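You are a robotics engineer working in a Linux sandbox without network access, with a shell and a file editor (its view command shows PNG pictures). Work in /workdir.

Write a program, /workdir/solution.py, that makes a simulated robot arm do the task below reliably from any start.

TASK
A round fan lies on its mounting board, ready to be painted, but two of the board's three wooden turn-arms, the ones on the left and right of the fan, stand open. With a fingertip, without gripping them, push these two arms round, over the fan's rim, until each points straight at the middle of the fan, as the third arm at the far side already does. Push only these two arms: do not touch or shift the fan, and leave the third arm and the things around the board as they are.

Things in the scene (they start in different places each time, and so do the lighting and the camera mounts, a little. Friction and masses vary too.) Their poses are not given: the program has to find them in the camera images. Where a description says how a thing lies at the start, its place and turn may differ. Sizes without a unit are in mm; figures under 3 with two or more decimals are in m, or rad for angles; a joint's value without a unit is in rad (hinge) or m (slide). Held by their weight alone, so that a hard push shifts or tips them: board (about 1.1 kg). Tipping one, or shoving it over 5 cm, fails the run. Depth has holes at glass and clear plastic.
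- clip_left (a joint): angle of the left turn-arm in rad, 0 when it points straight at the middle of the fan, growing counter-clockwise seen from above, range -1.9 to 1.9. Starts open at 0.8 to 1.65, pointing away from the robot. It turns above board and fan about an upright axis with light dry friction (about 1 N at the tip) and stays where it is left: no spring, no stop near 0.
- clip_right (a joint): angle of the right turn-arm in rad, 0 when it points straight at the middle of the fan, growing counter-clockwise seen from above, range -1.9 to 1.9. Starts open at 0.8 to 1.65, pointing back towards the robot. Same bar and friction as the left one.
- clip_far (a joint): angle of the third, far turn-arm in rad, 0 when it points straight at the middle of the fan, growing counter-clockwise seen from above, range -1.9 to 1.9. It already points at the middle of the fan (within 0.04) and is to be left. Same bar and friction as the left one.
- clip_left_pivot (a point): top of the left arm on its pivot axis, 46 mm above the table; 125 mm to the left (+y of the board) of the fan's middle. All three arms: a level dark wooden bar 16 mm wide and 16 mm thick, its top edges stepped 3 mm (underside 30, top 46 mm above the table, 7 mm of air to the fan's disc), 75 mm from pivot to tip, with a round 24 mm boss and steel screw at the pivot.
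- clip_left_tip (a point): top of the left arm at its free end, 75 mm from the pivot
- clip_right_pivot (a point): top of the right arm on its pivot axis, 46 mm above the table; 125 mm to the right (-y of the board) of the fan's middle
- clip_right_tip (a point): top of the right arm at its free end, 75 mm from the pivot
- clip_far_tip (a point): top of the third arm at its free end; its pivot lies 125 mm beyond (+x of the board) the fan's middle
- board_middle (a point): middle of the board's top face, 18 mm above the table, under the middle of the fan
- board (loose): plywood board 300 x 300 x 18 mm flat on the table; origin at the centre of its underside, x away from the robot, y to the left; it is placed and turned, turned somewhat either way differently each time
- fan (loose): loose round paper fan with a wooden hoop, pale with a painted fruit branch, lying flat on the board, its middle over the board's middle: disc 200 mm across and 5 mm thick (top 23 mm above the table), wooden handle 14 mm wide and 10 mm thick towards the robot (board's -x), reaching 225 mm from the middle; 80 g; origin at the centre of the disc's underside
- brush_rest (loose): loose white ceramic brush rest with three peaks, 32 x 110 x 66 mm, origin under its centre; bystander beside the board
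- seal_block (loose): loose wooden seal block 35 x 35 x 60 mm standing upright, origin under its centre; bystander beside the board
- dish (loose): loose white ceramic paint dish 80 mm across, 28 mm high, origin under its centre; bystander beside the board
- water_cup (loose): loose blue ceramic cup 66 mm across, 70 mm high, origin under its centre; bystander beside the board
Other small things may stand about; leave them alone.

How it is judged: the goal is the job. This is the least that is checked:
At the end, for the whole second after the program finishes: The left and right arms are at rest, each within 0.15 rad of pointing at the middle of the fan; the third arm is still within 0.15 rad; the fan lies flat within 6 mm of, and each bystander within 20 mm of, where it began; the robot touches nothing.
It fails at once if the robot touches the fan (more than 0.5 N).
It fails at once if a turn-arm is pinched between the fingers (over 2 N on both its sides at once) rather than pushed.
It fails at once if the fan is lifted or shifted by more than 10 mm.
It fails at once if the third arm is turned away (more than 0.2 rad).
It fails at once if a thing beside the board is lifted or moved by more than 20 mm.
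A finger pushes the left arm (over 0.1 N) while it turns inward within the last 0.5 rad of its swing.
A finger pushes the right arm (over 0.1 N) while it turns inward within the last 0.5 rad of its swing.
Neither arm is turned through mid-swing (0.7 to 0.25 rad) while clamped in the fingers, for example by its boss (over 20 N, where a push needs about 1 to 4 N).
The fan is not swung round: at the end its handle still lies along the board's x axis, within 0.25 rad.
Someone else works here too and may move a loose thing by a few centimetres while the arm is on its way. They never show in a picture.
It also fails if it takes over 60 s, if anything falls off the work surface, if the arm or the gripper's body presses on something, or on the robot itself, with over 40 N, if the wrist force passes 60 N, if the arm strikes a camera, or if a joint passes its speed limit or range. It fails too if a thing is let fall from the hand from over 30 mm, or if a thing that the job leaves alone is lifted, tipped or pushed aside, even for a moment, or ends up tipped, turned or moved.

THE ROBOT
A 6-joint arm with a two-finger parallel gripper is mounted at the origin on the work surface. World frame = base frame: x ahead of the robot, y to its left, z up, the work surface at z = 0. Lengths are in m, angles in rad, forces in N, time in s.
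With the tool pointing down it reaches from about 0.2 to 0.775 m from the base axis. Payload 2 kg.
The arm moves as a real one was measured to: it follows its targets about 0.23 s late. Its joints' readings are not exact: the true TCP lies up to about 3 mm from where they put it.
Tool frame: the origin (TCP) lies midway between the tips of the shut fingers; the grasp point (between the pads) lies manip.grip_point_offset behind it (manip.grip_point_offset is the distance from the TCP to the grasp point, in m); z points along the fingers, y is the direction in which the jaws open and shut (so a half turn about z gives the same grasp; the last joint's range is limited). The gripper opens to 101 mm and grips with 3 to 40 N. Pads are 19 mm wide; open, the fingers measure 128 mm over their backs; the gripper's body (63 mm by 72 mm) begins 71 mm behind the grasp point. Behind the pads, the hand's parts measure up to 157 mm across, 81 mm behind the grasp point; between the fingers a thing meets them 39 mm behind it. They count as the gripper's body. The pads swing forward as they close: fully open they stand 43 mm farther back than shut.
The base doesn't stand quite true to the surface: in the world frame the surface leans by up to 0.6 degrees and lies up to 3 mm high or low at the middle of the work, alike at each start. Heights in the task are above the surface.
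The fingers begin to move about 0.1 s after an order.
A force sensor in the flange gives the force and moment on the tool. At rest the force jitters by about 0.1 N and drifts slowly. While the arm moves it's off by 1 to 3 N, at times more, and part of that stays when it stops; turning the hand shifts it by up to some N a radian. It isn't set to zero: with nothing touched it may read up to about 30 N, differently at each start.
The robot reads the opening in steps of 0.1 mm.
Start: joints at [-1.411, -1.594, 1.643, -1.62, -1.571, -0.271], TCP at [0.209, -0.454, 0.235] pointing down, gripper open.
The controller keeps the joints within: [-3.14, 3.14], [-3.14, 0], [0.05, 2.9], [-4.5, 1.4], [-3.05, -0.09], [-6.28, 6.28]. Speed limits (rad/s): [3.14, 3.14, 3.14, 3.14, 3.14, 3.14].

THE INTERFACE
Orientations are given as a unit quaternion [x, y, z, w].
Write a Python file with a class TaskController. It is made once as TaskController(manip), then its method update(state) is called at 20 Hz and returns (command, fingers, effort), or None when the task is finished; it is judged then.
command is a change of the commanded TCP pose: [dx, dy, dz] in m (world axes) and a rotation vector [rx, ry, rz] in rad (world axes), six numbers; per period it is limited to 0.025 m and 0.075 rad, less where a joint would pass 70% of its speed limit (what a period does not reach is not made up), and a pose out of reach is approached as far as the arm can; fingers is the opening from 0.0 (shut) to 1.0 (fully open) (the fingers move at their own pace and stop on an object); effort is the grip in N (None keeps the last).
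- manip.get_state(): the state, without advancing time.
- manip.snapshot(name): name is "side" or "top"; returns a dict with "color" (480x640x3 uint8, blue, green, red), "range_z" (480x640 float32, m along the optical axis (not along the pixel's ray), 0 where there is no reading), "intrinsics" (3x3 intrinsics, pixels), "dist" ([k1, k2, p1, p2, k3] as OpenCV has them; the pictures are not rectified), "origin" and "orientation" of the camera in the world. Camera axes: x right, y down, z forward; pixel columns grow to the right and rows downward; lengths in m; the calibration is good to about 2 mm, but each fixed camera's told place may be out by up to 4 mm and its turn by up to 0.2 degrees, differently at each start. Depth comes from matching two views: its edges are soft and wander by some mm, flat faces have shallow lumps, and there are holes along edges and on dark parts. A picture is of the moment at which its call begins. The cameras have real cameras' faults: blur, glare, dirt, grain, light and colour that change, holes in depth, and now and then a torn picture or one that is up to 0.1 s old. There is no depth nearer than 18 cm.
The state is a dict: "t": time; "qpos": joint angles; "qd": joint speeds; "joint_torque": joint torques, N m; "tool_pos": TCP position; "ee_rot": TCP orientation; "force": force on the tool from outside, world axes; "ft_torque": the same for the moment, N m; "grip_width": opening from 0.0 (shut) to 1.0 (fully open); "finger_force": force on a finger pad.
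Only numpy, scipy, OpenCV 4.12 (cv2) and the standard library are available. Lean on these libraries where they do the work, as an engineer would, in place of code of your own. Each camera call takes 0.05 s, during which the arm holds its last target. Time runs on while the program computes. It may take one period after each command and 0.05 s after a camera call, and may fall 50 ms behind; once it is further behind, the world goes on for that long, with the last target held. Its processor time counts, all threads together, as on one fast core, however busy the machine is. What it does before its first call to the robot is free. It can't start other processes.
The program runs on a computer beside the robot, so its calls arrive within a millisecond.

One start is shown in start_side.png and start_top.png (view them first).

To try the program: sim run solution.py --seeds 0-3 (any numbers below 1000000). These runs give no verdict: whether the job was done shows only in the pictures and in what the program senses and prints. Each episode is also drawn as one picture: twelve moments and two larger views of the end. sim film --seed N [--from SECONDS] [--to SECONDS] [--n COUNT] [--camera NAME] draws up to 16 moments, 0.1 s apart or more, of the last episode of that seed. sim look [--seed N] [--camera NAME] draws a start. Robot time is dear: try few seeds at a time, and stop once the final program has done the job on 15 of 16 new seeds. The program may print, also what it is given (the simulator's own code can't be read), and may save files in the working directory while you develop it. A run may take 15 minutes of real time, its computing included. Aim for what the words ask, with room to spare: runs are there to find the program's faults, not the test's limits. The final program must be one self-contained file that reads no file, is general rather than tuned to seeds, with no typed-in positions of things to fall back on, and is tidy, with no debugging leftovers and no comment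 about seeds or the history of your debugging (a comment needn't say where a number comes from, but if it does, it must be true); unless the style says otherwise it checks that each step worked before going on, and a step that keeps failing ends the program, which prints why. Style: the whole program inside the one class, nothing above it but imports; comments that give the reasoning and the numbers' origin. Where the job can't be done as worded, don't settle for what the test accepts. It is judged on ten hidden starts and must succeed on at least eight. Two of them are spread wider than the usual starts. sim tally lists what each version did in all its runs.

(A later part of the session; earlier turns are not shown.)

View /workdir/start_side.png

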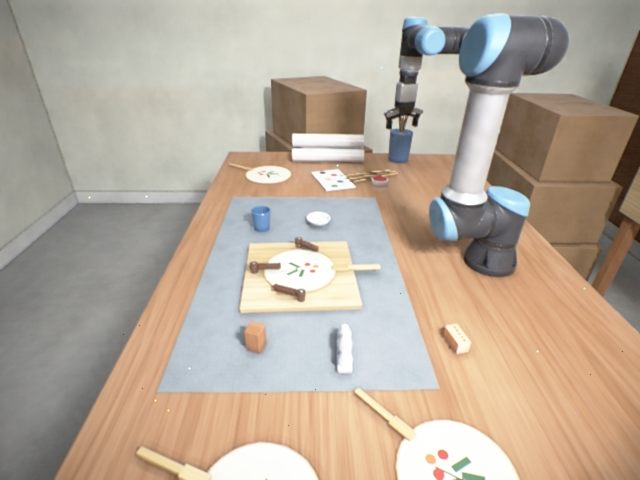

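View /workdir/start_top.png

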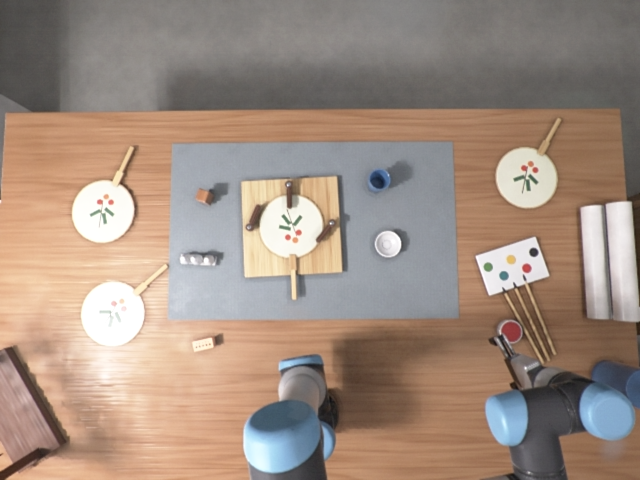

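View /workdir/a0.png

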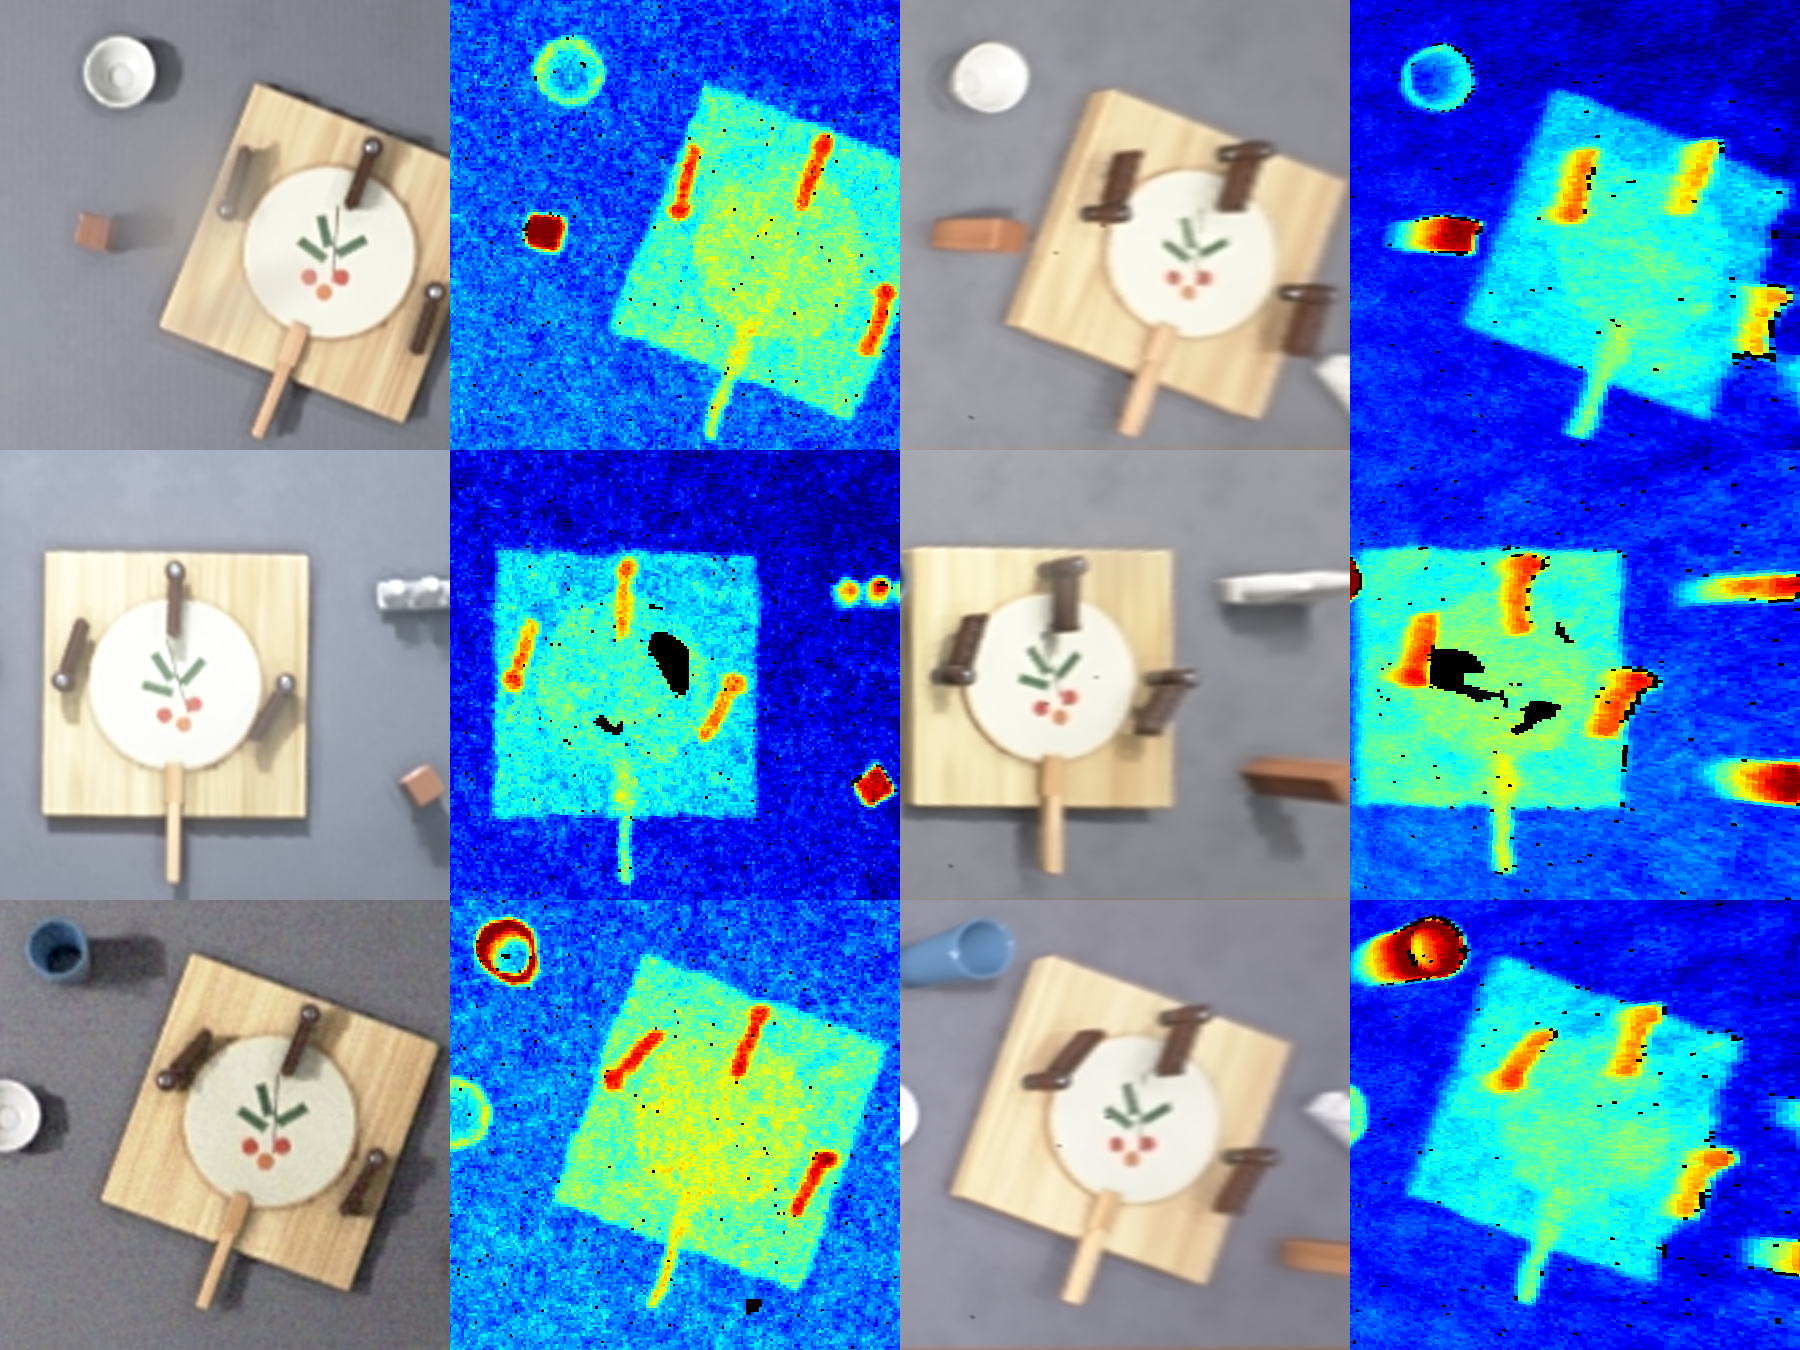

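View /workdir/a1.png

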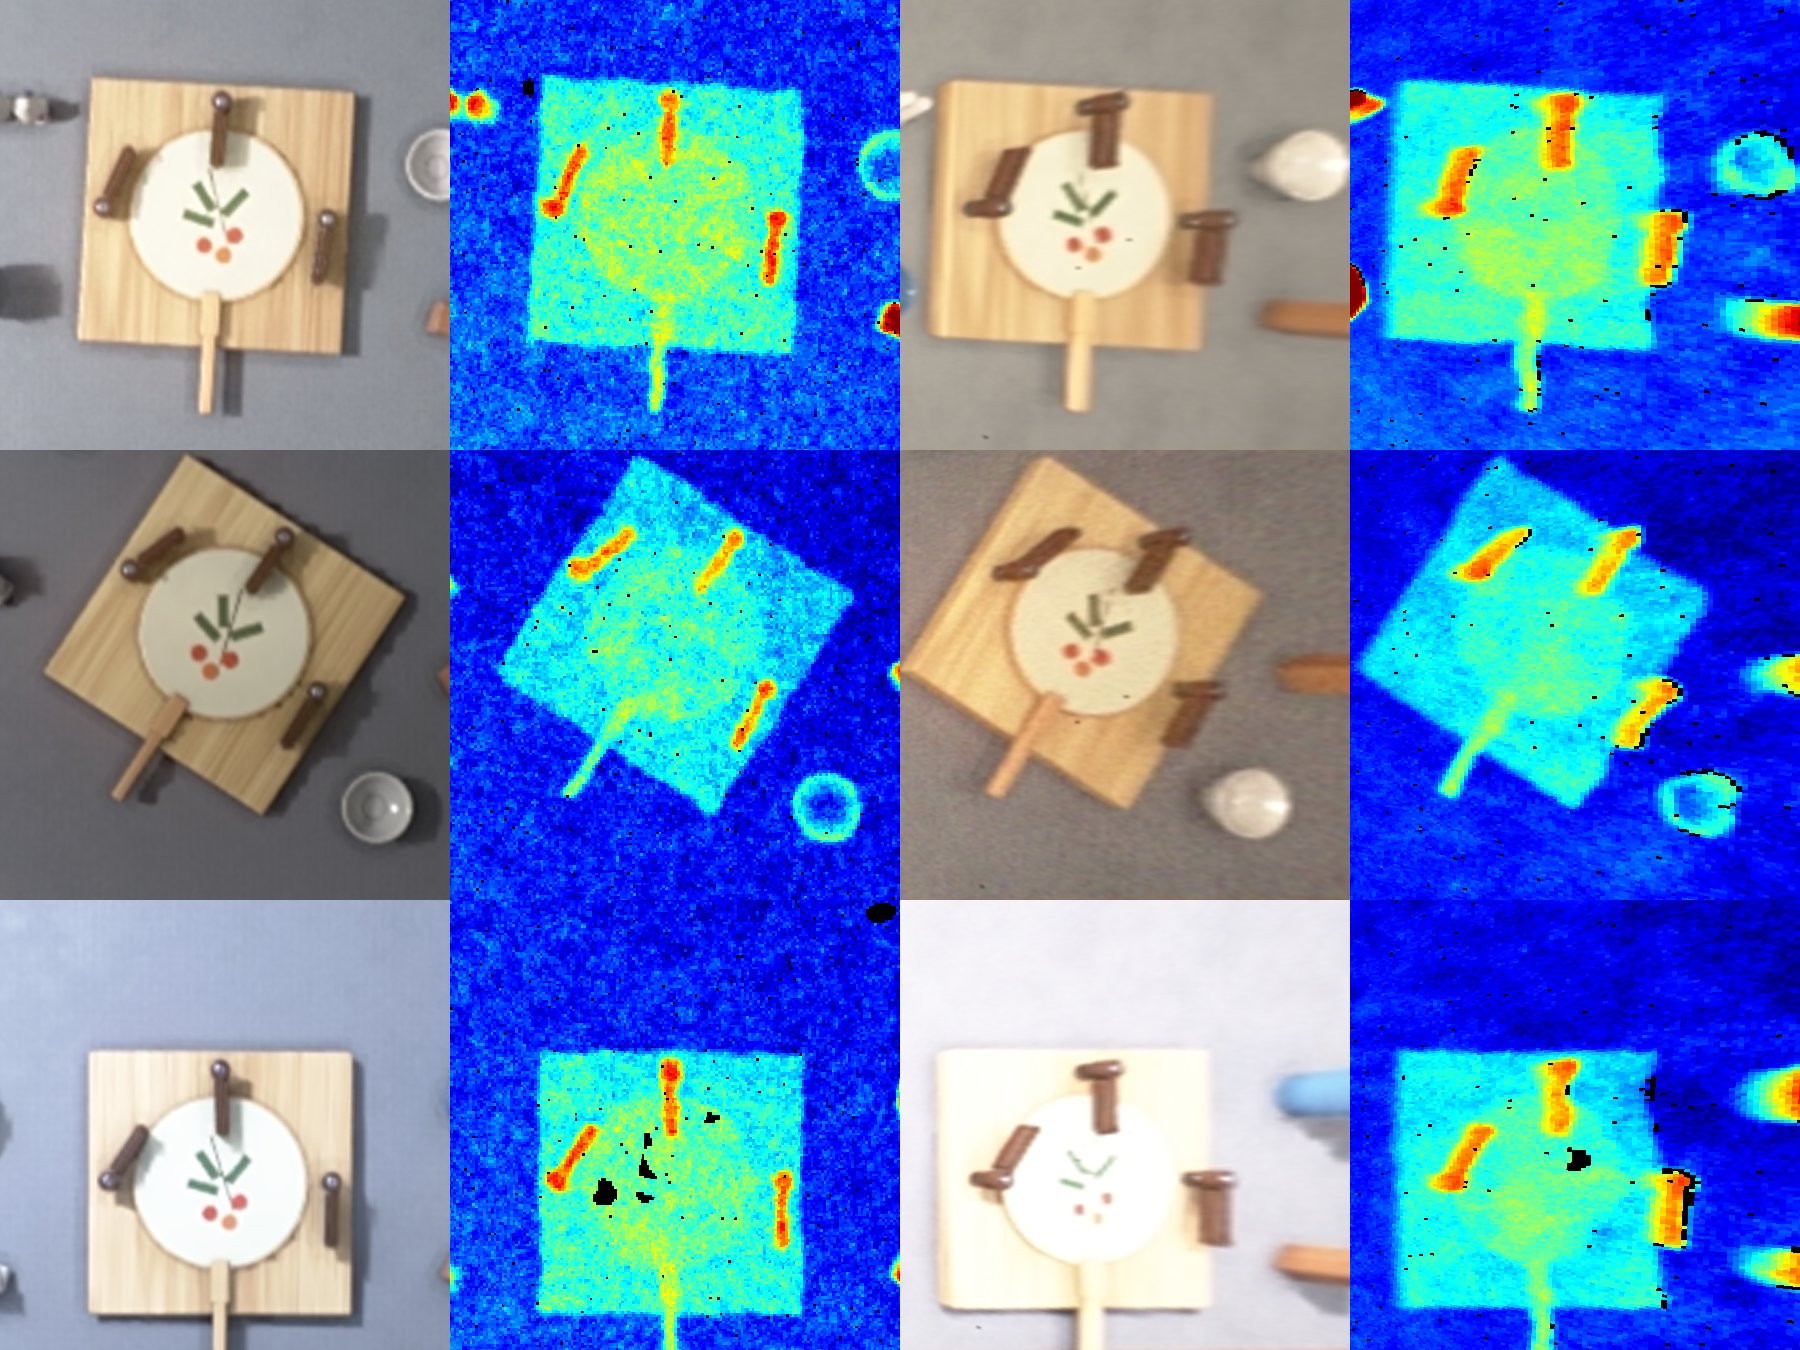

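```bash
cd /workdir; cat > per.py <<'E'
import cv2
import numpy as np
from scipy.optimize import least_squares
from scipy.spatial.transform import Rotation
from scipy.special import expit
class P:
    BOARD_HALF=.15; BOARD_TOP=.018; FAN_RADIUS=.1; FAN_TOP=.023; BAR_BOTTOM=.03; BAR_TOP=.046; BAR_HALF=.008; BAR_LENGTH=.075; BOSS_RADIUS=.012; PIVOT_RADIUS=.125
    BEARINGS=(np.pi/2,-np.pi/2,0.)
    SOFT=.002
    def __init__(s): s.rays={}
    @staticmethod
    def _turn(a):
        return np.array([[np.cos(a),-np.sin(a)],[np.sin(a),np.cos(a)]])
    def _cloud(self,name,shots):
        s=shots[0]
        if name not in self.rays:
            pix=np.mgrid[:480,:640][::-1].reshape(2,-1).T.astype(np.float32)
            flat=cv2.undistortPoints(pix[:,None],s['intrinsics'],s['dist'])[:,0]
            self.rays[name]=Rotation.from_quat(s['orientation']).apply(np.c_[flat,np.ones(len(flat))])
        d=np.sort([x['range_z'].ravel() for x in shots],axis=0)
        n=(d>0).sum(0)
        d=np.take_along_axis(d,(len(shots)-1-n//2)[None],0)[0]
        rays=self.rays[name]
        p=s['origin']+rays*d[:,None]
        tall=cv2.dilate(((p[:,2]>.075)&(n>0)).reshape(480,640).astype('u1'),np.ones((7,7),'u1')).ravel()>0
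        keep=(n>len(shots)/2)&~tall&(p[:,2]>-.03)&(p[:,0]>.1)&(np.hypot(p[:,0],p[:,1])<1.05)
        return p[keep],rays[keep,:2]/rays[keep,2:]
    def _search(self,p):
        A=np.c_[p[:,:2],np.ones(len(p))]
        plane=least_squares(lambda c:A[::20]@c-p[::20,2],np.zeros(3),loss='cauchy',f_scale=.003).x
        h=np.clip(p[:,2]-A@plane,0,self.BAR_TOP)
        cell=.005
        edges=np.arange(-.1,1.1,cell),np.arange(-.9,.9,cell)
        n=np.histogram2d(p[:,0],p[:,1],edges)[0]
        m=(np.histogram2d(p[:,0],p[:,1],edges,weights=h)[0]/np.maximum(n,1)).astype('f4')
        g=np.moveaxis(np.mgrid[-48:49,-48:49],0,-1)*cell
        best=[]
        for yaw in np.arange(-1.3,1.31,.05):
            q=g@self._turn(yaw)
            t=self._relief(q,0*q,[None,None,0.]).astype('f4')
            sc=2*cv2.matchTemplate(np.minimum(m,self.BOARD_TOP),np.minimum(t,self.BOARD_TOP),cv2.TM_CCORR)-(np.minimum(t,self.BOARD_TOP)**2).sum()
            t2=np.maximum(t-self.BOARD_TOP,0)
            sc+=2*cv2.matchTemplate(np.maximum(m-self.BOARD_TOP,0),t2,cv2.TM_CCORR)
            _,v,_,(c,r)=cv2.minMaxLoc(sc)
            best.append((v,edges[0][r+48]+cell/2,edges[1][c+48]+cell/2,yaw))
        return np.array(max(best)[1:])
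    def _relief(self,foot,slope,angles):
        def box(q,cx,hx,hy): return np.maximum(np.abs(q[...,0]-cx)-hx,np.abs(q[...,1])-hy)
        arms=[]
        for b,a in zip(self.BEARINGS,angles):
            T=self._turn(b+np.pi+(a or 0))
            arms.append(((foot-self.PIVOT_RADIUS*self._turn(b)[:,0])@T,slope@T,a))
        gap=np.full(foot.shape[:-1],np.inf);h=0
        L=(.046,.043,.0365,.030,.023,.018,.009,0)
        for top,bot in zip(L,L[1:]):
            z=(top+bot)/2
            q=foot+z*slope
            if z>self.FAN_TOP:
                for f,s,a in arms:
                    r=f+z*s
                    gap=np.minimum(gap,np.sqrt(r[...,0]**2+r[...,1]**2)-self.BOSS_RADIUS)
                    if a is not None and z>self.BAR_BOTTOM:
                        gap=np.minimum(gap,box(r,.0375,.0375,.005 if z>.043 else .008))
            elif z>self.BOARD_TOP:
                gap=np.minimum(gap,np.sqrt(q[...,0]**2+q[...,1]**2)-self.FAN_RADIUS)
            else: gap=np.minimum(gap,box(q,0,.15,.15))
            if .018<z<.028: gap=np.minimum(gap,box(q,-.16,.065,.007))
            h=h+(top-bot)*expit(-gap/self.SOFT)
        return h
    def _fit(self,p,slope,pose,dbg=None):
        q=(p[:,:2]-pose[:2])@self._turn(pose[2])
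        k=np.abs(q).max(1)<.18
        p,slope,q=p[k],slope[k],q[k]
        A=np.c_[q,np.ones(len(q))]
        flat=(np.abs(q).max(1)<.14)
        z=p[:,2]-np.where(np.hypot(*q.T)<.1,.023,.018)
        plane=least_squares(lambda c:A[flat]@c-z[flat],np.zeros(3),loss='cauchy',f_scale=.003).x
        h=p[:,2]-A@plane
        foot=p[:,:2]-h[:,None]*slope
        def res(v,k=slice(None)):
            T=self._turn(v[2])
            return self._relief((foot[k]-v[:2])@T,slope[k]@T,v[3:])-h[k]
        ang=[]
        for b in self.BEARINGS:
            r=(q-.125*self._turn(b)[:,0])@self._turn(b+np.pi)
            d=np.hypot(*r.T)
            k=(h>.036)&(h<.056)&(d>.03)&(d<.075)
            ang.append(np.median(np.arctan2(r[k,1],r[k,0])))
        f=least_squares(res,np.r_[pose,ang],loss='cauchy',f_scale=.006,x_scale=[.001,.001,.01,.02,.02,.02],ftol=1e-4,max_nfev=15)
        if dbg is not None: dbg.append((foot-pose[:2],h,res(f.x)))
        return f.x,plane,np.std(f.fun),f.nfev,np.array(ang)
if __name__=='__main__':
    import pickle,time
    np.set_printoptions(precision=4,suppress=True,linewidth=200)
    dbg=[]
    for i in range(6):
        d=pickle.load(open(f'data/s{i}.pkl','rb'));o=P()
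        t=time.time();pose=o._search(o._cloud('top',d['top'][:3])[0]);print(i,pose,time.time()-t)
        for c in('top','side'):
            for sl in(slice(0,3),slice(5,8)):
                t=time.time();r=o._fit(*o._cloud(c,d[c][sl]),pose,dbg if sl.start==0 else None);print('  ',c[:3],*r,'%.2f'%(time.time()-t))
    ims=[]
    for f,h,r in dbg:
        im=np.full((450,450),128,'u1')
        for (x,y),v in zip(f,r): cv2.circle(im,(int(225-y*1000),int(225-x*1000)),3,int(np.clip(128-v*8000,0,255)),-1)
        ims.append(im)
    cv2.imwrite('a0.png',np.vstack([np.hstack(ims[i:i+4]) for i in(0,4,8)]))
E
OMP_NUM_THREADS=1 python3 per.py
```

View /workdir/a0.png

```text
0 [ 0.5225 -0.1175 -0.4   ] 0.3840639591217041
   top [ 0.5215 -0.1189 -0.3807  1.6583  1.6755  0.0066] [-0.0108  0.0047  0.0029] 0.0024492581967518468 5 [1.6463 1.7088 0.0091] 0.21
   top [ 0.5216 -0.1188 -0.3801  1.6607  1.6715  0.0028] [-0.0107  0.0033  0.003 ] 0.0024433929010917355 4 [ 1.6496  1.7082 -0.0015] 0.18
   sid [ 0.5173 -0.1211 -0.3779  1.598   1.5319 -0.0696] [-0.0118 -0.0026 -0.0032] 0.002379999941431764 7 [ 1.6562  1.6904 -0.0635] 0.21
   sid [ 0.5173 -0.1213 -0.379   1.6184  1.5408 -0.0733] [-0.0109  0.0004 -0.0033] 0.0025284548487986037 6 [ 1.6445  1.6808 -0.0252] 0.13
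1 [0.5425 0.0575 0.    ] 0.41472935676574707
   top [ 0.5432  0.0571 -0.0081  1.2783  1.0497 -0.034 ] [-0.0077  0.0074 -0.0027] 0.0026362602653866737 4 [ 1.2488  1.0569 -0.0156] 0.20
   top [ 0.5427  0.0569 -0.0063  1.28    1.0449 -0.0386] [-0.009   0.0097 -0.0024] 0.002671873999324471 4 [ 1.2471  1.0605 -0.0175] 0.18
   sid [ 0.5471  0.0527 -0.0114  1.2608  1.0236 -0.1091] [-0.0103  0.0005  0.0025] 0.0024700853383015065 8 [ 1.2709  0.9935 -0.0374] 0.24
   sid [ 0.5474  0.0528 -0.0107  1.2587  1.032  -0.0991] [-0.0093  0.0012  0.0024] 0.002524290645499725 7 [ 1.2865  0.9631 -0.0105] 0.15
2 [ 0.5575 -0.0525 -0.35  ] 0.36284589767456055
   top [ 0.556  -0.0508 -0.3509  1.1789  1.4075 -0.0328] [-0.0066  0.0035  0.0056] 0.002522435218124591 4 [ 1.1675  1.383  -0.0621] 0.18
   top [ 0.5562 -0.0505 -0.3518  1.1822  1.4099 -0.0277] [-0.0072  0.0034  0.0056] 0.002521308113701816 4 [ 1.1732  1.3725 -0.0472] 0.17
   sid [ 0.5565 -0.05   -0.3557  1.2193  1.401  -0.0461] [-0.0052  0.0023 -0.0012] 0.002279492386090021 6 [ 1.3224  1.315  -0.1342] 0.20
   sid [ 0.5575 -0.0499 -0.3543  1.1904  1.3913 -0.0243] [-0.0075  0.0013 -0.0012] 0.0023535960397370968 6 [ 1.2862  1.2786 -0.1573] 0.16
3 [ 0.5625  0.0125 -0.05  ] 0.3581504821777344
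   top [ 0.5633  0.0106 -0.0506  1.174   1.4658 -0.0291] [-0.0063  0.0008  0.002 ] 0.0026271463176232974 4 [1.1327 1.4939 0.0047] 0.17
   top [ 0.5631  0.0105 -0.0516  1.1992  1.4846 -0.0732] [-0.0043  0.0038  0.0018] 0.002644450901362308 4 [ 1.1578  1.521  -0.0239] 0.17
   sid [ 0.5624  0.011  -0.0625  1.2366  1.4345 -0.0481] [-0.0101  0.0016  0.0015] 0.002279251679343055 7 [ 1.2582  1.4027 -0.0939] 0.23
   sid [ 0.5625  0.0113 -0.0638  1.2371  1.4092 -0.0486] [-0.0093  0.0014  0.0016] 0.0023206933166627706 6 [ 1.2542  1.4046 -0.0935] 0.17
4 [ 0.6025  0.0025 -0.6   ] 0.3627641201019287
   top [ 0.6012  0.0017 -0.5764  1.1976  1.631   0.0028] [-0.0117  0.0015 -0.003 ] 0.0026138776761520637 5 [ 1.1336  1.6868 -0.002 ] 0.21
   top [ 0.6008  0.0018 -0.578   1.2206  1.6311 -0.0129] [-0.0106  0.0024 -0.0029] 0.0026004341024057722 4 [ 1.1614  1.6893 -0.0075] 0.17
   sid [ 0.6001 -0.005  -0.5774  1.2377  1.5478 -0.0233] [-0.009  -0.0092 -0.0032] 0.002153997292178845 7 [1.164  1.6992 0.0382] 0.24
   sid [ 0.6006 -0.0049 -0.5778  1.2301  1.5635 -0.023 ] [-0.0083 -0.007  -0.0031] 0.0020926573639497978 7 [1.1707 1.6937 0.0448] 0.20
5 [0.4875 0.0075 0.    ] 0.36110997200012207
   top [ 0.4872  0.0057 -0.0031  0.9909  1.5772  0.0101] [-0.0098  0.0084  0.0007] 0.002538248441817268 4 [0.9565 1.6015 0.0469] 0.18
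   top [ 0.4874  0.006  -0.0028  0.9824  1.569   0.0147] [-0.0101  0.0092  0.0008] 0.0025051338217950275 4 [0.9578 1.6028 0.0562] 0.18
   sid [ 0.4876  0.0044 -0.0005  1.0122  1.4648 -0.0016] [-0.009   0.0072 -0.0013] 0.0024387484880972776 8 [1.0332 1.533  0.0024] 0.25
   sid [ 0.4878  0.0046 -0.0019  0.9881  1.4706 -0.011 ] [-0.0103  0.008  -0.0014] 0.002271844114882521 8 [1.0176 1.5055 0.0168] 0.21
```

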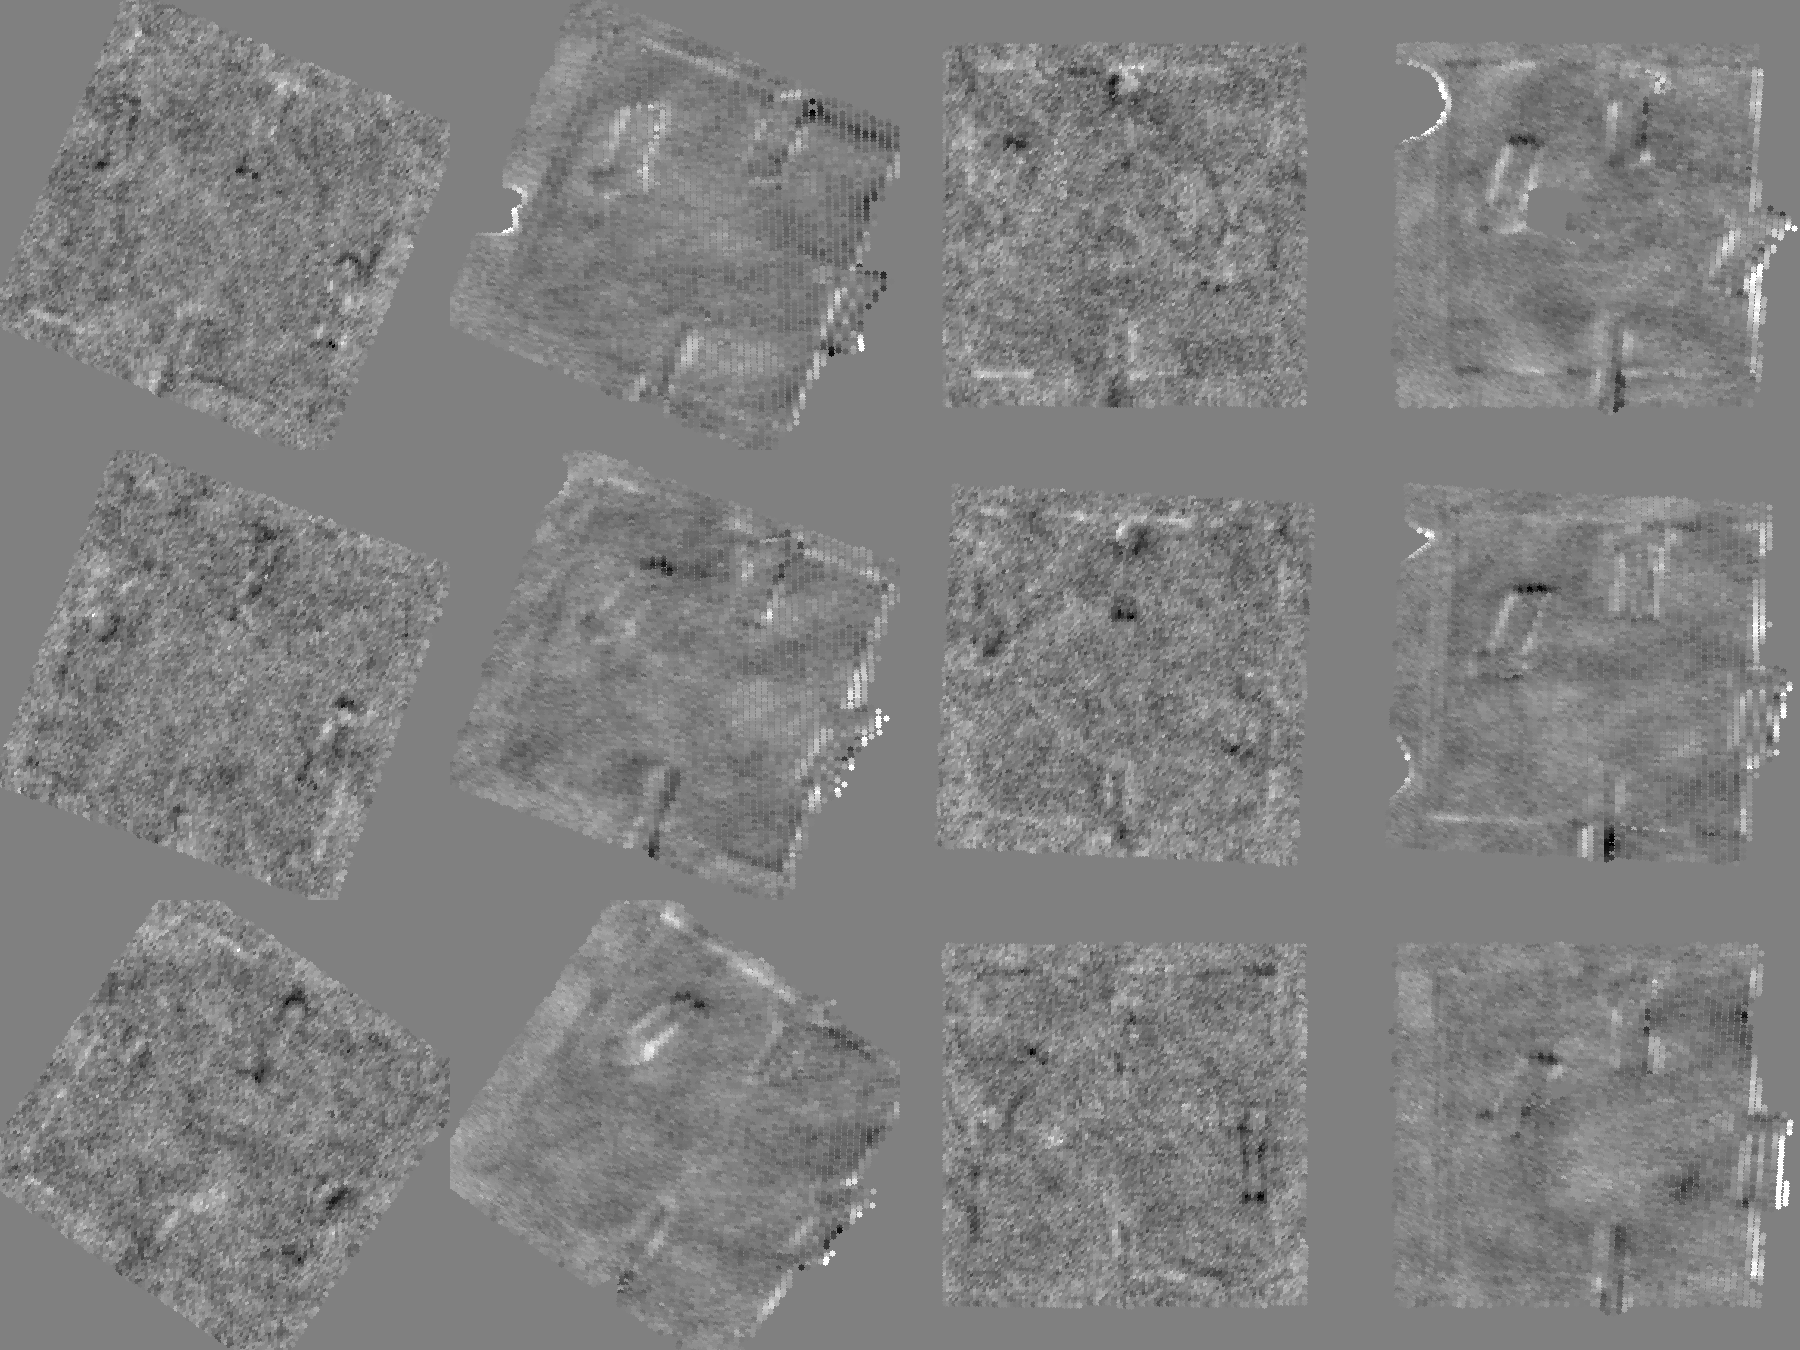

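```bash
cd /workdir; cat > solution.py <<'E'
import cv2
import numpy as np
from scipy.optimize import least_squares
from scipy.spatial.transform import Rotation
from scipy.special import expit


class TaskController:
    """Pushes the left and right turn-arms over the fan with the shut fingertips.

    A model of the board is fitted to the depth of both cameras (colour suffers more
    from shadow, glare and dirt). The arms have no stop, and cameras and robot disagree
    by some mm, so each arm is pushed most of the way, measured, and pushed on by what
    is left. Its angle is measured against the board, where those errors cancel.

    A "scene" is [board x, y, yaw, left, right, far arm angle]. Units: m, rad, N, s.
    """

    class Failure(Exception):
        """A step did not work and the job cannot go on."""

    # Sizes and heights above the table, from the task description.
    BOARD_HALF, BOARD_TOP = 0.150, 0.018
    FAN_RADIUS, FAN_TOP = 0.100, 0.023
    HANDLE_HALF, HANDLE_END, HANDLE_TOP = 0.007, 0.225, 0.028
    BAR_HALF, BAR_LENGTH, BAR_STEP = 0.008, 0.075, 0.003
    BAR_BOTTOM, BAR_TOP = 0.030, 0.046
    BOSS_RADIUS, PIVOT_RADIUS = 0.012, 0.125
    PAD_HALF = 0.0095
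    PERIOD = 0.05
    NAMES = ("left", "right", "far")
    BEARINGS = (np.pi / 2, -np.pi / 2, 0.0)  # of the pivots, from the fan's middle

    # Midway between the fan (23 mm) and the top of the bar (43 to 46 mm). Table height,
    # lean and TCP error add up to about 8 mm at worst, which fits either way.
    PUSH_Z = 0.034
    CLEAR_Z = 0.058  # above the bars even with that error
    HOVER_Z = 0.130  # well above the tallest bystander (70 mm); the side camera sees under
    ROBOT_Z = 0.095  # between those two: whatever is seen higher is taken for the robot
    PUSH_RADIUS = 0.058  # long lever, yet the shut fingers (27 mm over both) stay on the bar
    RUN_UPS = (0.26, 0.15)  # the finger comes down 15 mm behind the bar, 9 mm if crowded
    STOP_SHORT = 0.20  # first push: an error of 8 mm still does not carry the arm past 0
    AIM = 0.04  # an arm this near 0 is left; about twice the scatter of a measurement
    ACCEPT = 0.08  # for the last look: about half of the 0.15 that the task allows
    MAX_PUSHES = 5
    BOARD_MOVED = 0.005  # far above the fit's scatter, far below "a few centimetres"
    BLOCKED_FORCE = 12.0  # a push needs up to 4 N; motion and turning mislead by some N more
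    LAST_PUSH_TIME = 49.0  # a push and the look after it still end within the 60 s

    # Peak (m/s, rad/s), low enough that the robot never has to cut a command short.
    TRAVEL, LIFT, SWEEP, CREEP = (0.40, 1.2), (0.20, 1.2), (0.05, 0.8), (0.04, 0.5)

    def __init__(self, manip):
        self.manip = manip
        self.state = None
        self.position = self.rotation = None  # the commanded pose
        self.rays = {}
        self.planes = {}  # per camera: the table as it sees it, z = [x, y, 1] @ plane
        self.shifts = {"top": np.zeros(2), "side": np.zeros(2)}
        self.scene = None
        self.seen = None  # per arm: whether the last look saw it
        self.obstacles = None  # xy of raised points beside the board
        self.bias = [None, None]  # per arm: commanded angle minus the angle it came to
        self.job = self._job()

    def update(self, state):
        self.state = state
        try:
            # The fingers stay shut, so that nothing can get between them.
            return next(self.job), 0.0, 10.0
        except StopIteration:
            return None
        except self.Failure as failure:
            print(f"Stopped: {failure}")
            return None

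    # ------------------------------------------------------------------ the job

    def _job(self):
        """The whole task, as a generator of one command per period."""
        self.position, self.rotation = self._tool_pose()
        start = self.position
        self._survey()
        todo = [0, 1]  # left first: the way out then leads past the right arm
        while todo:
            for arm in todo:
                yield from self._close(arm)
            # Back where it started, the robot hides nothing from either camera.
            yield from self._move(start, self.rotation, self.TRAVEL)
            self._look(0, 1)
            todo = [arm for arm in (0, 1) if abs(self.scene[3 + arm]) > self.ACCEPT]
        yield from self._settle()
        print("Done: left arm at {:+.3f}, right {:+.3f}, far {:+.3f} rad".format(*self.scene[3:]))

    def _close(self, arm):
        """Push and measure one arm until it points at the middle of the fan."""
        for _ in range(self.MAX_PUSHES):
            side, begin = yield from self._hover(arm)
            before = self.scene
            end = side * self.STOP_SHORT if self.bias[arm] is None else self.bias[arm]
            completed = yield from self._push(arm, side, begin, end)
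            self._look(arm)
            angle = self.scene[3 + arm]
            if completed and not self._board_moved(before):
                # More than STOP_SHORT is no position error: the finger missed the bar.
                if abs(end - angle) < self.STOP_SHORT:
                    self.bias[arm] = end - angle
            if abs(angle) < self.AIM:
                return
        if abs(angle) > self.ACCEPT:
            raise self.Failure(f"the {self.NAMES[arm]} arm is still at {angle:+.2f} rad "
                               f"after {self.MAX_PUSHES} pushes")

    def _hover(self, arm):
        """Get above the start of a push, and make sure that it is still the right place."""
        for _ in range(4):
            self._check_time(arm)
            before = self.scene
            side, begin = self._plan(arm)
            yield from self._move(*self._finger(arm, side, begin, self.HOVER_Z), self.TRAVEL)
            yield from self._settle()
            self._look(arm)  # someone may have moved something meanwhile
            if not self._board_moved(before):
                self._check_time(arm)
                return self._plan(arm)
        raise self.Failure("the board does not stay in one place")

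    def _plan(self, arm):
        """The side of the bar to push on (-1 after an overshoot) and the angle to start at."""
        angle = self.scene[3 + arm]
        side = 1.0 if angle > 0 else -1.0
        for run_up in self.RUN_UPS:
            begin = angle + (self.bias[arm] or 0.0) + side * run_up
            position, rotation = self._finger(arm, side, begin, self.PUSH_Z)
            local = (self.obstacles - position[:2]) @ rotation.as_matrix()[:2, :2]
            # The fingers' outline with a margin; a few stray depth pixels are no obstacle.
            if np.all(np.abs(local) < (0.018, 0.035), axis=1).sum() < 5:
                return side, begin
        raise self.Failure(f"no room for the finger beside the {self.NAMES[arm]} arm")

    def _push(self, arm, side, begin, end):
        """Down, round the pivot, off the bar and up. False if something was in the way."""
        yield from self._move(*self._finger(arm, side, begin, self.CLEAR_Z), self.LIFT)
        completed = yield from self._guarded(
            self._move(*self._finger(arm, side, begin, self.PUSH_Z), self.CREEP))
        if completed:
            completed = yield from self._guarded(self._sweep(arm, side, begin, end))
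        if completed:
            yield from self._settle()
            # 0.1 rad is 6 mm: the rising finger must not drag the bar.
            yield from self._sweep(arm, side, end, end + side * 0.1)
        else:
            print(f"The push on the {self.NAMES[arm]} arm met resistance; backing out")
        yield from self._move(np.r_[self.position[:2], self.HOVER_Z], self.rotation, self.LIFT)
        yield from self._settle()
        return completed

    def _finger(self, arm, side, angle, z):
        """Tool pose with the edges of both pads flat against the bar at this angle.

        The hand turns with the bar, so nothing slides, and the pads' width is known.
        """
        bearing = self.scene[2] + self.BEARINGS[arm]
        pivot = self.scene[:2] + self.PIVOT_RADIUS * self._turn(bearing)[:, 0]
        offset = self.PUSH_RADIUS, side * (self.BAR_HALF + self.PAD_HALF)
        xy = pivot + self._turn(bearing + np.pi + angle) @ offset
        # The two bars are a half turn apart, so the same hand angle serves both.
        return np.r_[xy, z], Rotation.from_euler("xz", [np.pi, self.scene[2] + angle])

    def _board_moved(self, before):
        change = self.scene[:3] - before[:3]
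        return np.hypot(*change[:2]) + abs(change[2]) * self.PIVOT_RADIUS > self.BOARD_MOVED

    def _check_time(self, arm):
        if self.manip.get_state()["t"] > self.LAST_PUSH_TIME:
            raise self.Failure(f"no time for another push; the {self.NAMES[arm]} arm is at "
                               f"{self.scene[3 + arm]:+.2f} rad")

    # ------------------------------------------------------------------ motion

    def _tool_pose(self):
        return np.array(self.state["tool_pos"]), Rotation.from_quat(self.state["ee_rot"])

    def _follow(self, path, length, turn, speed):
        """Command path(0..1), easing in and out (the peak speed is pi/2 of the mean)."""
        duration = np.pi / 2 * max(length / speed[0], turn / speed[1])
        steps = int(duration / self.PERIOD) + 1
        for step in range(1, steps + 1):
            position, rotation = path((1 - np.cos(np.pi * step / steps)) / 2)
            command = np.r_[position - self.position, (rotation * self.rotation.inv()).as_rotvec()]
            self.position, self.rotation = position, rotation
            yield command

    def _move(self, position, rotation, speed):
        """Straight line. The yaw never wraps, so the wrist cannot wind up to its limit."""
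        origin, heading = self.position, self.rotation.as_euler("xyz")[2]
        shift, turn = position - origin, rotation.as_euler("xyz")[2] - heading
        return self._follow(
            lambda s: (origin + s * shift, Rotation.from_euler("xz", [np.pi, heading + s * turn])),
            np.linalg.norm(shift), abs(turn), speed)

    def _sweep(self, arm, side, begin, end):
        """Arc about the arm's pivot at pushing height."""
        turn = end - begin
        return self._follow(lambda s: self._finger(arm, side, begin + s * turn, self.PUSH_Z),
                            abs(turn) * self.PUSH_RADIUS, abs(turn), self.SWEEP)

    def _guarded(self, motion):
        """Run a motion, breaking it off (False) if the force rises; the sensor has no zero."""
        zero = np.array(self.state["force"])
        for command in motion:
            yield command
            if np.linalg.norm(self.state["force"] - zero) > self.BLOCKED_FORCE:
                return False
        return True

    def _settle(self):
        """Wait for the robot, which runs 0.23 s late, to get within 1 mm of its target."""
        for _ in range(int(2.0 / self.PERIOD)):
            position, rotation = self._tool_pose()
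            miss = np.linalg.norm(position - self.position)
            if miss < 0.001 and (rotation * self.rotation.inv()).magnitude() < 0.02:
                return
            yield np.zeros(6)
        raise self.Failure(f"the robot stays {miss * 1000:.0f} mm off its target")

    # ------------------------------------------------------------------ perception

    def _survey(self):
        """First look, with a free view: find the board and bring the cameras to agree."""
        for _ in range(3):
            clouds = {name: self._cloud(name) for name in self.shifts}
            for name, (points, _) in clouds.items():
                self.planes[name] = self._plane(points[::20])  # most of it is table
            pose = self._search(self._samples(clouds))
            fits = {}
            for name, cloud in clouds.items():
                self._level_on_board(name, cloud[0], pose)
                fits[name] = self._fit(self._samples({name: cloud}), pose)
            if all(fits.values()):
                # Their mounting errors are independent, so the mean is the better guess.
                self.scene = np.mean([scene for scene, _ in fits.values()], axis=0)
                for name, (scene, _) in fits.items():
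                    self.shifts[name] = self.scene[:2] - scene[:2]
                self._look(0, 1)
                return
        raise self.Failure("the board was not found in the pictures")

    def _look(self, *arms):
        """Measure the scene with both cameras together; the given arms have to be seen."""
        for attempt in range(4):
            samples = self._samples({name: self._cloud(name) for name in self.shifts})
            before = self.scene
            fit = self._fit(samples, self._search(samples) if attempt else before[:3])
            if fit is None:
                continue
            self.scene, seen = fit
            # If the board was moved, the old pose was a poor start: search afresh.
            if seen[list(arms)].all() and (attempt or not self._board_moved(before)):
                xy, height, _ = samples
                beside = np.abs(self._on_board(xy, self.scene)).max(axis=1) > self.BOARD_HALF + 0.005
                self.obstacles = xy[beside & (height > self.PUSH_Z - 0.005)]
                return
        names = " and ".join(self.NAMES[arm] for arm in arms)
        raise self.Failure(f"the board with its {names} arm cannot be made out")

    def _cloud(self, name):
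        """World points near the table, and their rays' slopes d(xy)/dz."""
        shots = [self.manip.snapshot(name) for _ in range(3)]
        shot = shots[0]
        if name not in self.rays:
            rows, columns = np.indices(shot["range_z"].shape, np.float32)
            pixels = np.stack([columns, rows], axis=-1).reshape(-1, 1, 2)
            flat = cv2.undistortPoints(pixels, shot["intrinsics"], shot["dist"])[:, 0]
            rays = Rotation.from_quat(shot["orientation"]).apply(np.c_[flat, np.ones(len(flat))])
            self.rays[name] = rays.reshape(*rows.shape, 3)
        rays = self.rays[name]
        # The median of three outvotes a torn or stale picture and passing holes.
        depth = np.median([each["range_z"] for each in shots], axis=0)
        points = shot["origin"] + rays * depth[..., None]
        x, y, z = np.moveaxis(points, -1, 0)
        # Soft depth edges smear the robot's outline down to the table; cut a rim with it.
        robot = cv2.dilate(((z > self.ROBOT_Z) & (depth > 0)).astype(np.uint8), np.ones((7, 7)))
        # Keep what is ahead of the base and within reach plus a board's width; no floor.
        keep = (depth > 0) & (robot == 0) & (z > -0.03) & (x > 0.1) & (np.hypot(x, y) < 1.05)
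        return points[keep], rays[keep, :2] / rays[keep, 2:]

    @staticmethod
    def _plane(points):
        """Robust plane through the points; 3 mm is about the noise of the depth."""
        basis = np.c_[points[:, :2], np.ones(len(points))]
        return least_squares(lambda plane: basis @ plane - points[:, 2], np.zeros(3),
                             jac=lambda _: basis.copy(), loss="cauchy", f_scale=0.003).x

    def _level_on_board(self, name, points, pose):
        """Refit a camera's table plane where it matters, from the board's and fan's tops."""
        local = self._on_board(points[:, :2], pose)
        inside = np.abs(local).max(axis=1) < self.BOARD_HALF - 0.01
        if inside.any():
            top = np.where(np.hypot(*local.T) < self.FAN_RADIUS, self.FAN_TOP, self.BOARD_TOP)
            self.planes[name] = self._plane(np.c_[points[:, :2], points[:, 2] - top][inside])

    def _samples(self, clouds):
        """The clouds, corrected and joined: xy, height above the table, ray slope."""
        parts = []
        for name, (points, slope) in clouds.items():
            xy, plane = points[:, :2], self.planes[name]
            parts.append((xy + self.shifts[name], points[:, 2] - xy @ plane[:2] - plane[2], slope))
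        return [np.concatenate(column) for column in zip(*parts)]

    def _search(self, samples):
        """Rough board pose: the best raised 300 mm square with bare table round it."""
        xy, height, _ = samples
        cell, border, span = 0.005, 0.03, 52  # span: cells out to the template's corner
        edges = np.arange(-0.1, 1.15, cell), np.arange(-1.0, 1.0, cell)
        votes = np.histogram2d(*xy.T, edges, weights=np.sign(height - self.BOARD_TOP / 2))[0]
        raised = np.sign(votes).astype(np.float32)  # 0 where hidden
        grid = np.moveaxis(np.mgrid[-span:span + 1, -span:span + 1], 0, -1) * cell
        matches = []
        for yaw in np.arange(0, np.pi / 2, 0.05):
            out = np.abs(grid @ self._turn(yaw)).max(axis=-1) - self.BOARD_HALF
            template = (-np.sign(out) * (out < border)).astype(np.float32)
            _, score, _, (j, i) = cv2.minMaxLoc(cv2.matchTemplate(raised, template, cv2.TM_CCORR))
            matches.append((score, edges[0][i + span] + cell / 2, edges[1][j + span] + cell / 2, yaw))
        _, x, y, yaw = max(matches)
        # A square looks the same each quarter turn. Once known, its yaw changes little;
        # at first, the side without a boss is the one facing the robot.
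        yaws = yaw + np.arange(-2, 2) * np.pi / 2
        if self.scene is not None:
            return np.array([x, y, yaws[np.argmin(np.abs(yaws - self.scene[2]))]])
        high = xy[height > (self.BAR_BOTTOM + self.BAR_TOP) / 2]
        near_sides = [(x, y) - self.PIVOT_RADIUS * self._turn(each)[:, 0] for each in yaws]
        counts = [np.sum(np.hypot(*(high - spot).T) < 2 * self.BOSS_RADIUS) for spot in near_sides]
        return np.array([x, y, yaws[np.argmin(counts)]])

    def _fit(self, samples, pose):
        """Fit the scene from a rough pose. Gives (scene, arms seen), or None if no match."""
        near = np.abs(self._on_board(samples[0], pose)).max(axis=1) < self.BOARD_HALF + 0.025
        if near.sum() < 2000:  # a camera with a free view has over 5000 pixels there
            return None
        xy, height, slope = (column[near] for column in samples)
        foot = xy - height[:, None] * slope  # where each pixel's ray meets the table
        high = np.abs(height - self.BAR_TOP) < 0.01

        def misfit(scene):
            return self._relief(self._on_board(foot, scene), slope @ self._turn(scene[2]),
                                scene[3:]) - height

        bars, angles = [], []
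        for arm in range(3):
            local = self._on_arm(self._on_board(xy, pose), arm, 0.0)
            radius = np.hypot(*local.T)
            bar = high & (radius > 2 * self.BOSS_RADIUS) & (radius < self.BAR_LENGTH)
            bars.append(bar)
            angles.append(np.median(np.arctan2(local[bar, 1], local[bar, 0])) if bar.any() else 0.0)
        fit = least_squares(misfit, np.r_[pose, angles], loss="cauchy", f_scale=0.006,
                            x_scale=[0.001, 0.001, 0.01, 0.02, 0.02, 0.02], ftol=1e-4, max_nfev=10)
        explained = np.abs(fit.fun) < 0.008  # about three times the noise
        if explained.mean() < 0.85:
            return None
        # A bar in full view covers about 100 pixels of each camera.
        return fit.x, np.array([explained[bar].sum() > max(25, bar.sum() / 2) for bar in bars])

    def _relief(self, foot, slope, angles):
        """Height at which each ray (in the board's frame) meets the model.

        The model is a stack of flat layers. Going down, `gap` is the nearest the ray has
        come to anything so far; edges are softened by 2 mm, much as the cameras' are.
        """
        def strip(at, begin, end, half_width):
            return np.maximum(np.maximum(begin - at[:, 0], at[:, 0] - end),
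                              np.abs(at[:, 1]) - half_width)

        levels = (self.BAR_TOP, self.BAR_TOP - self.BAR_STEP, self.BAR_BOTTOM + 0.006,
                  self.BAR_BOTTOM, self.FAN_TOP, self.BOARD_TOP, self.BOARD_TOP / 2, 0.0)
        gap, height = np.full(len(foot), np.inf), 0.0
        for top, bottom in zip(levels, levels[1:]):
            z = (top + bottom) / 2
            at = foot + z * slope
            gaps = [gap]
            if z > self.FAN_TOP:
                half_width = self.BAR_HALF - (self.BAR_STEP if top == self.BAR_TOP else 0.0)
                for arm, angle in enumerate(angles):
                    local = self._on_arm(at, arm, angle)
                    gaps.append(cv2.magnitude(*local.T).ravel() - self.BOSS_RADIUS)
                    if z > self.BAR_BOTTOM:
                        gaps.append(strip(local, 0.0, self.BAR_LENGTH, half_width))
            elif z > self.BOARD_TOP:
                gaps.append(cv2.magnitude(*at.T).ravel() - self.FAN_RADIUS)
            else:
                gaps.append(strip(at, -self.BOARD_HALF, self.BOARD_HALF, self.BOARD_HALF))
            if self.BOARD_TOP < z < self.HANDLE_TOP:
                gaps.append(strip(at, -self.HANDLE_END, -self.FAN_RADIUS, self.HANDLE_HALF))
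            gap = np.minimum.reduce(gaps)
            height = height + (top - bottom) * expit(-gap / 0.002)
        return height

    def _on_board(self, xy, pose):
        """World xy in the board's frame."""
        return (xy - pose[:2]) @ self._turn(pose[2])

    def _on_arm(self, xy, arm, angle):
        """Board xy in an arm's frame: origin at the pivot, x towards the tip."""
        bearing = self.BEARINGS[arm]
        pivot = self.PIVOT_RADIUS * self._turn(bearing)[:, 0]
        return (xy - pivot) @ self._turn(bearing + np.pi + angle)

    @staticmethod
    def _turn(angle):
        return np.array([[np.cos(angle), -np.sin(angle)], [np.sin(angle), np.cos(angle)]])
E
cat > wrap.txt <<'E'

import pickle
Base=TaskController
np.set_printoptions(precision=4,suppress=True,linewidth=200)
class Rec:
    def __init__(s,m): s.m=m; s.shots=[]
    def get_state(s): return s.m.get_state()
    def snapshot(s,n):
        x=s.m.snapshot(n); s.shots.append((n,x)); return x
class TaskController(Base):
    def __init__(s,m):
        super().__init__(Rec(m)); s.log=[]; s.looks=[]
    def _look(s,*a):
        t=s.manip.get_state()['t'];n=len(s.manip.shots)
        super()._look(*a)
        print('look %.1f-%.1f'%(t,s.manip.get_state()['t']),(len(s.manip.shots)-n)//6,a,s.scene,np.array(s.bias,float),len(s.obstacles))
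        s.looks.append((t,s.scene,s.manip.shots[-6:]))
    def _guarded(s,m):
        n=len(s.log); r=yield from super()._guarded(m)
        F=np.array([l[0]['force'] for l in s.log[n-1:]]);z=min(l[0]['tool_pos'][2] for l in s.log[n-1:])
        print('   guard',r,'%.1f N zmin %.4f'%(np.linalg.norm(F-F[0],axis=1).max(),z))
        return r
    def update(s,st):
        s.log.append((st,s.position))
        r=super().update(st)
        if r is None:
            import time
            n='data/r_%d.pkl'%(s.manip.shots[0][1]['origin'][0]*1e7);print(n,s.shifts)
            pickle.dump(dict(log=s.log,looks=s.looks,last=s.manip.shots[-6:],planes=s.planes,shifts=s.shifts),open(n,'wb'))
        return r
E
cat > off.py <<'E'
import pickle,time,numpy as np,itertools
from solution import TaskController as T
np.set_printoptions(precision=4,suppress=True,linewidth=200)
class M:
    def __init__(s,d): s.it={c:itertools.cycle(d[c]) for c in('top','side')}
    def snapshot(s,n): return next(s.it[n])
for i in range(6):
    o=T(M(pickle.load(open(f'data/s{i}.pkl','rb'))));t=time.time();o._survey();t1=time.time();o._look(0,1)
    print(o.scene,o.shifts,t1-t,time.time()-t1,[o._plan(a)[1]-o.scene[3+a] for a in(0,1)])
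E
OMP_NUM_THREADS=1 python3 off.py
```

```text
[ 0.5195 -0.1204 -0.3794  1.6684  1.6626 -0.0123] {'top': array([-0.0021, -0.0012]), 'side': array([0.0021, 0.0012])} 0.8582878112792969 0.30299878120422363 [np.float64(0.26), np.float64(0.26)]
[ 0.5452  0.0549 -0.0091  1.2684  1.045  -0.0519] {'top': array([ 0.002 , -0.0022]), 'side': array([-0.002 ,  0.0022])} 1.0888872146606445 0.2860746383666992 [np.float64(0.26), np.float64(0.26)]
[ 0.5567 -0.0502 -0.3524  1.1932  1.4032 -0.0261] {'top': array([0.0002, 0.0004]), 'side': array([-0.0002, -0.0004])} 1.0704331398010254 0.3484609127044678 [np.float64(0.26), np.float64(0.26)]
[ 0.563   0.0109 -0.0567  1.2064  1.4853 -0.0585] {'top': array([-0.0005,  0.0001]), 'side': array([ 0.0005, -0.0001])} 1.0658771991729736 0.3559606075286865 [np.float64(0.26), np.float64(0.26)]
[ 0.6008 -0.0017 -0.5784  1.2129  1.62   -0.015 ] {'top': array([-0.0006, -0.0034]), 'side': array([0.0006, 0.0034])} 1.0518238544464111 0.3490164279937744 [np.float64(0.26), np.float64(0.26)]
[ 0.4874  0.0051 -0.0023  0.9957  1.5633  0.0096] {'top': array([ 0.0002, -0.0006]), 'side': array([-0.0002,  0.0006])} 0.9056148529052734 0.30092430114746094 [np.float64(0.2599999999999999), np.float64(0.26)]
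```

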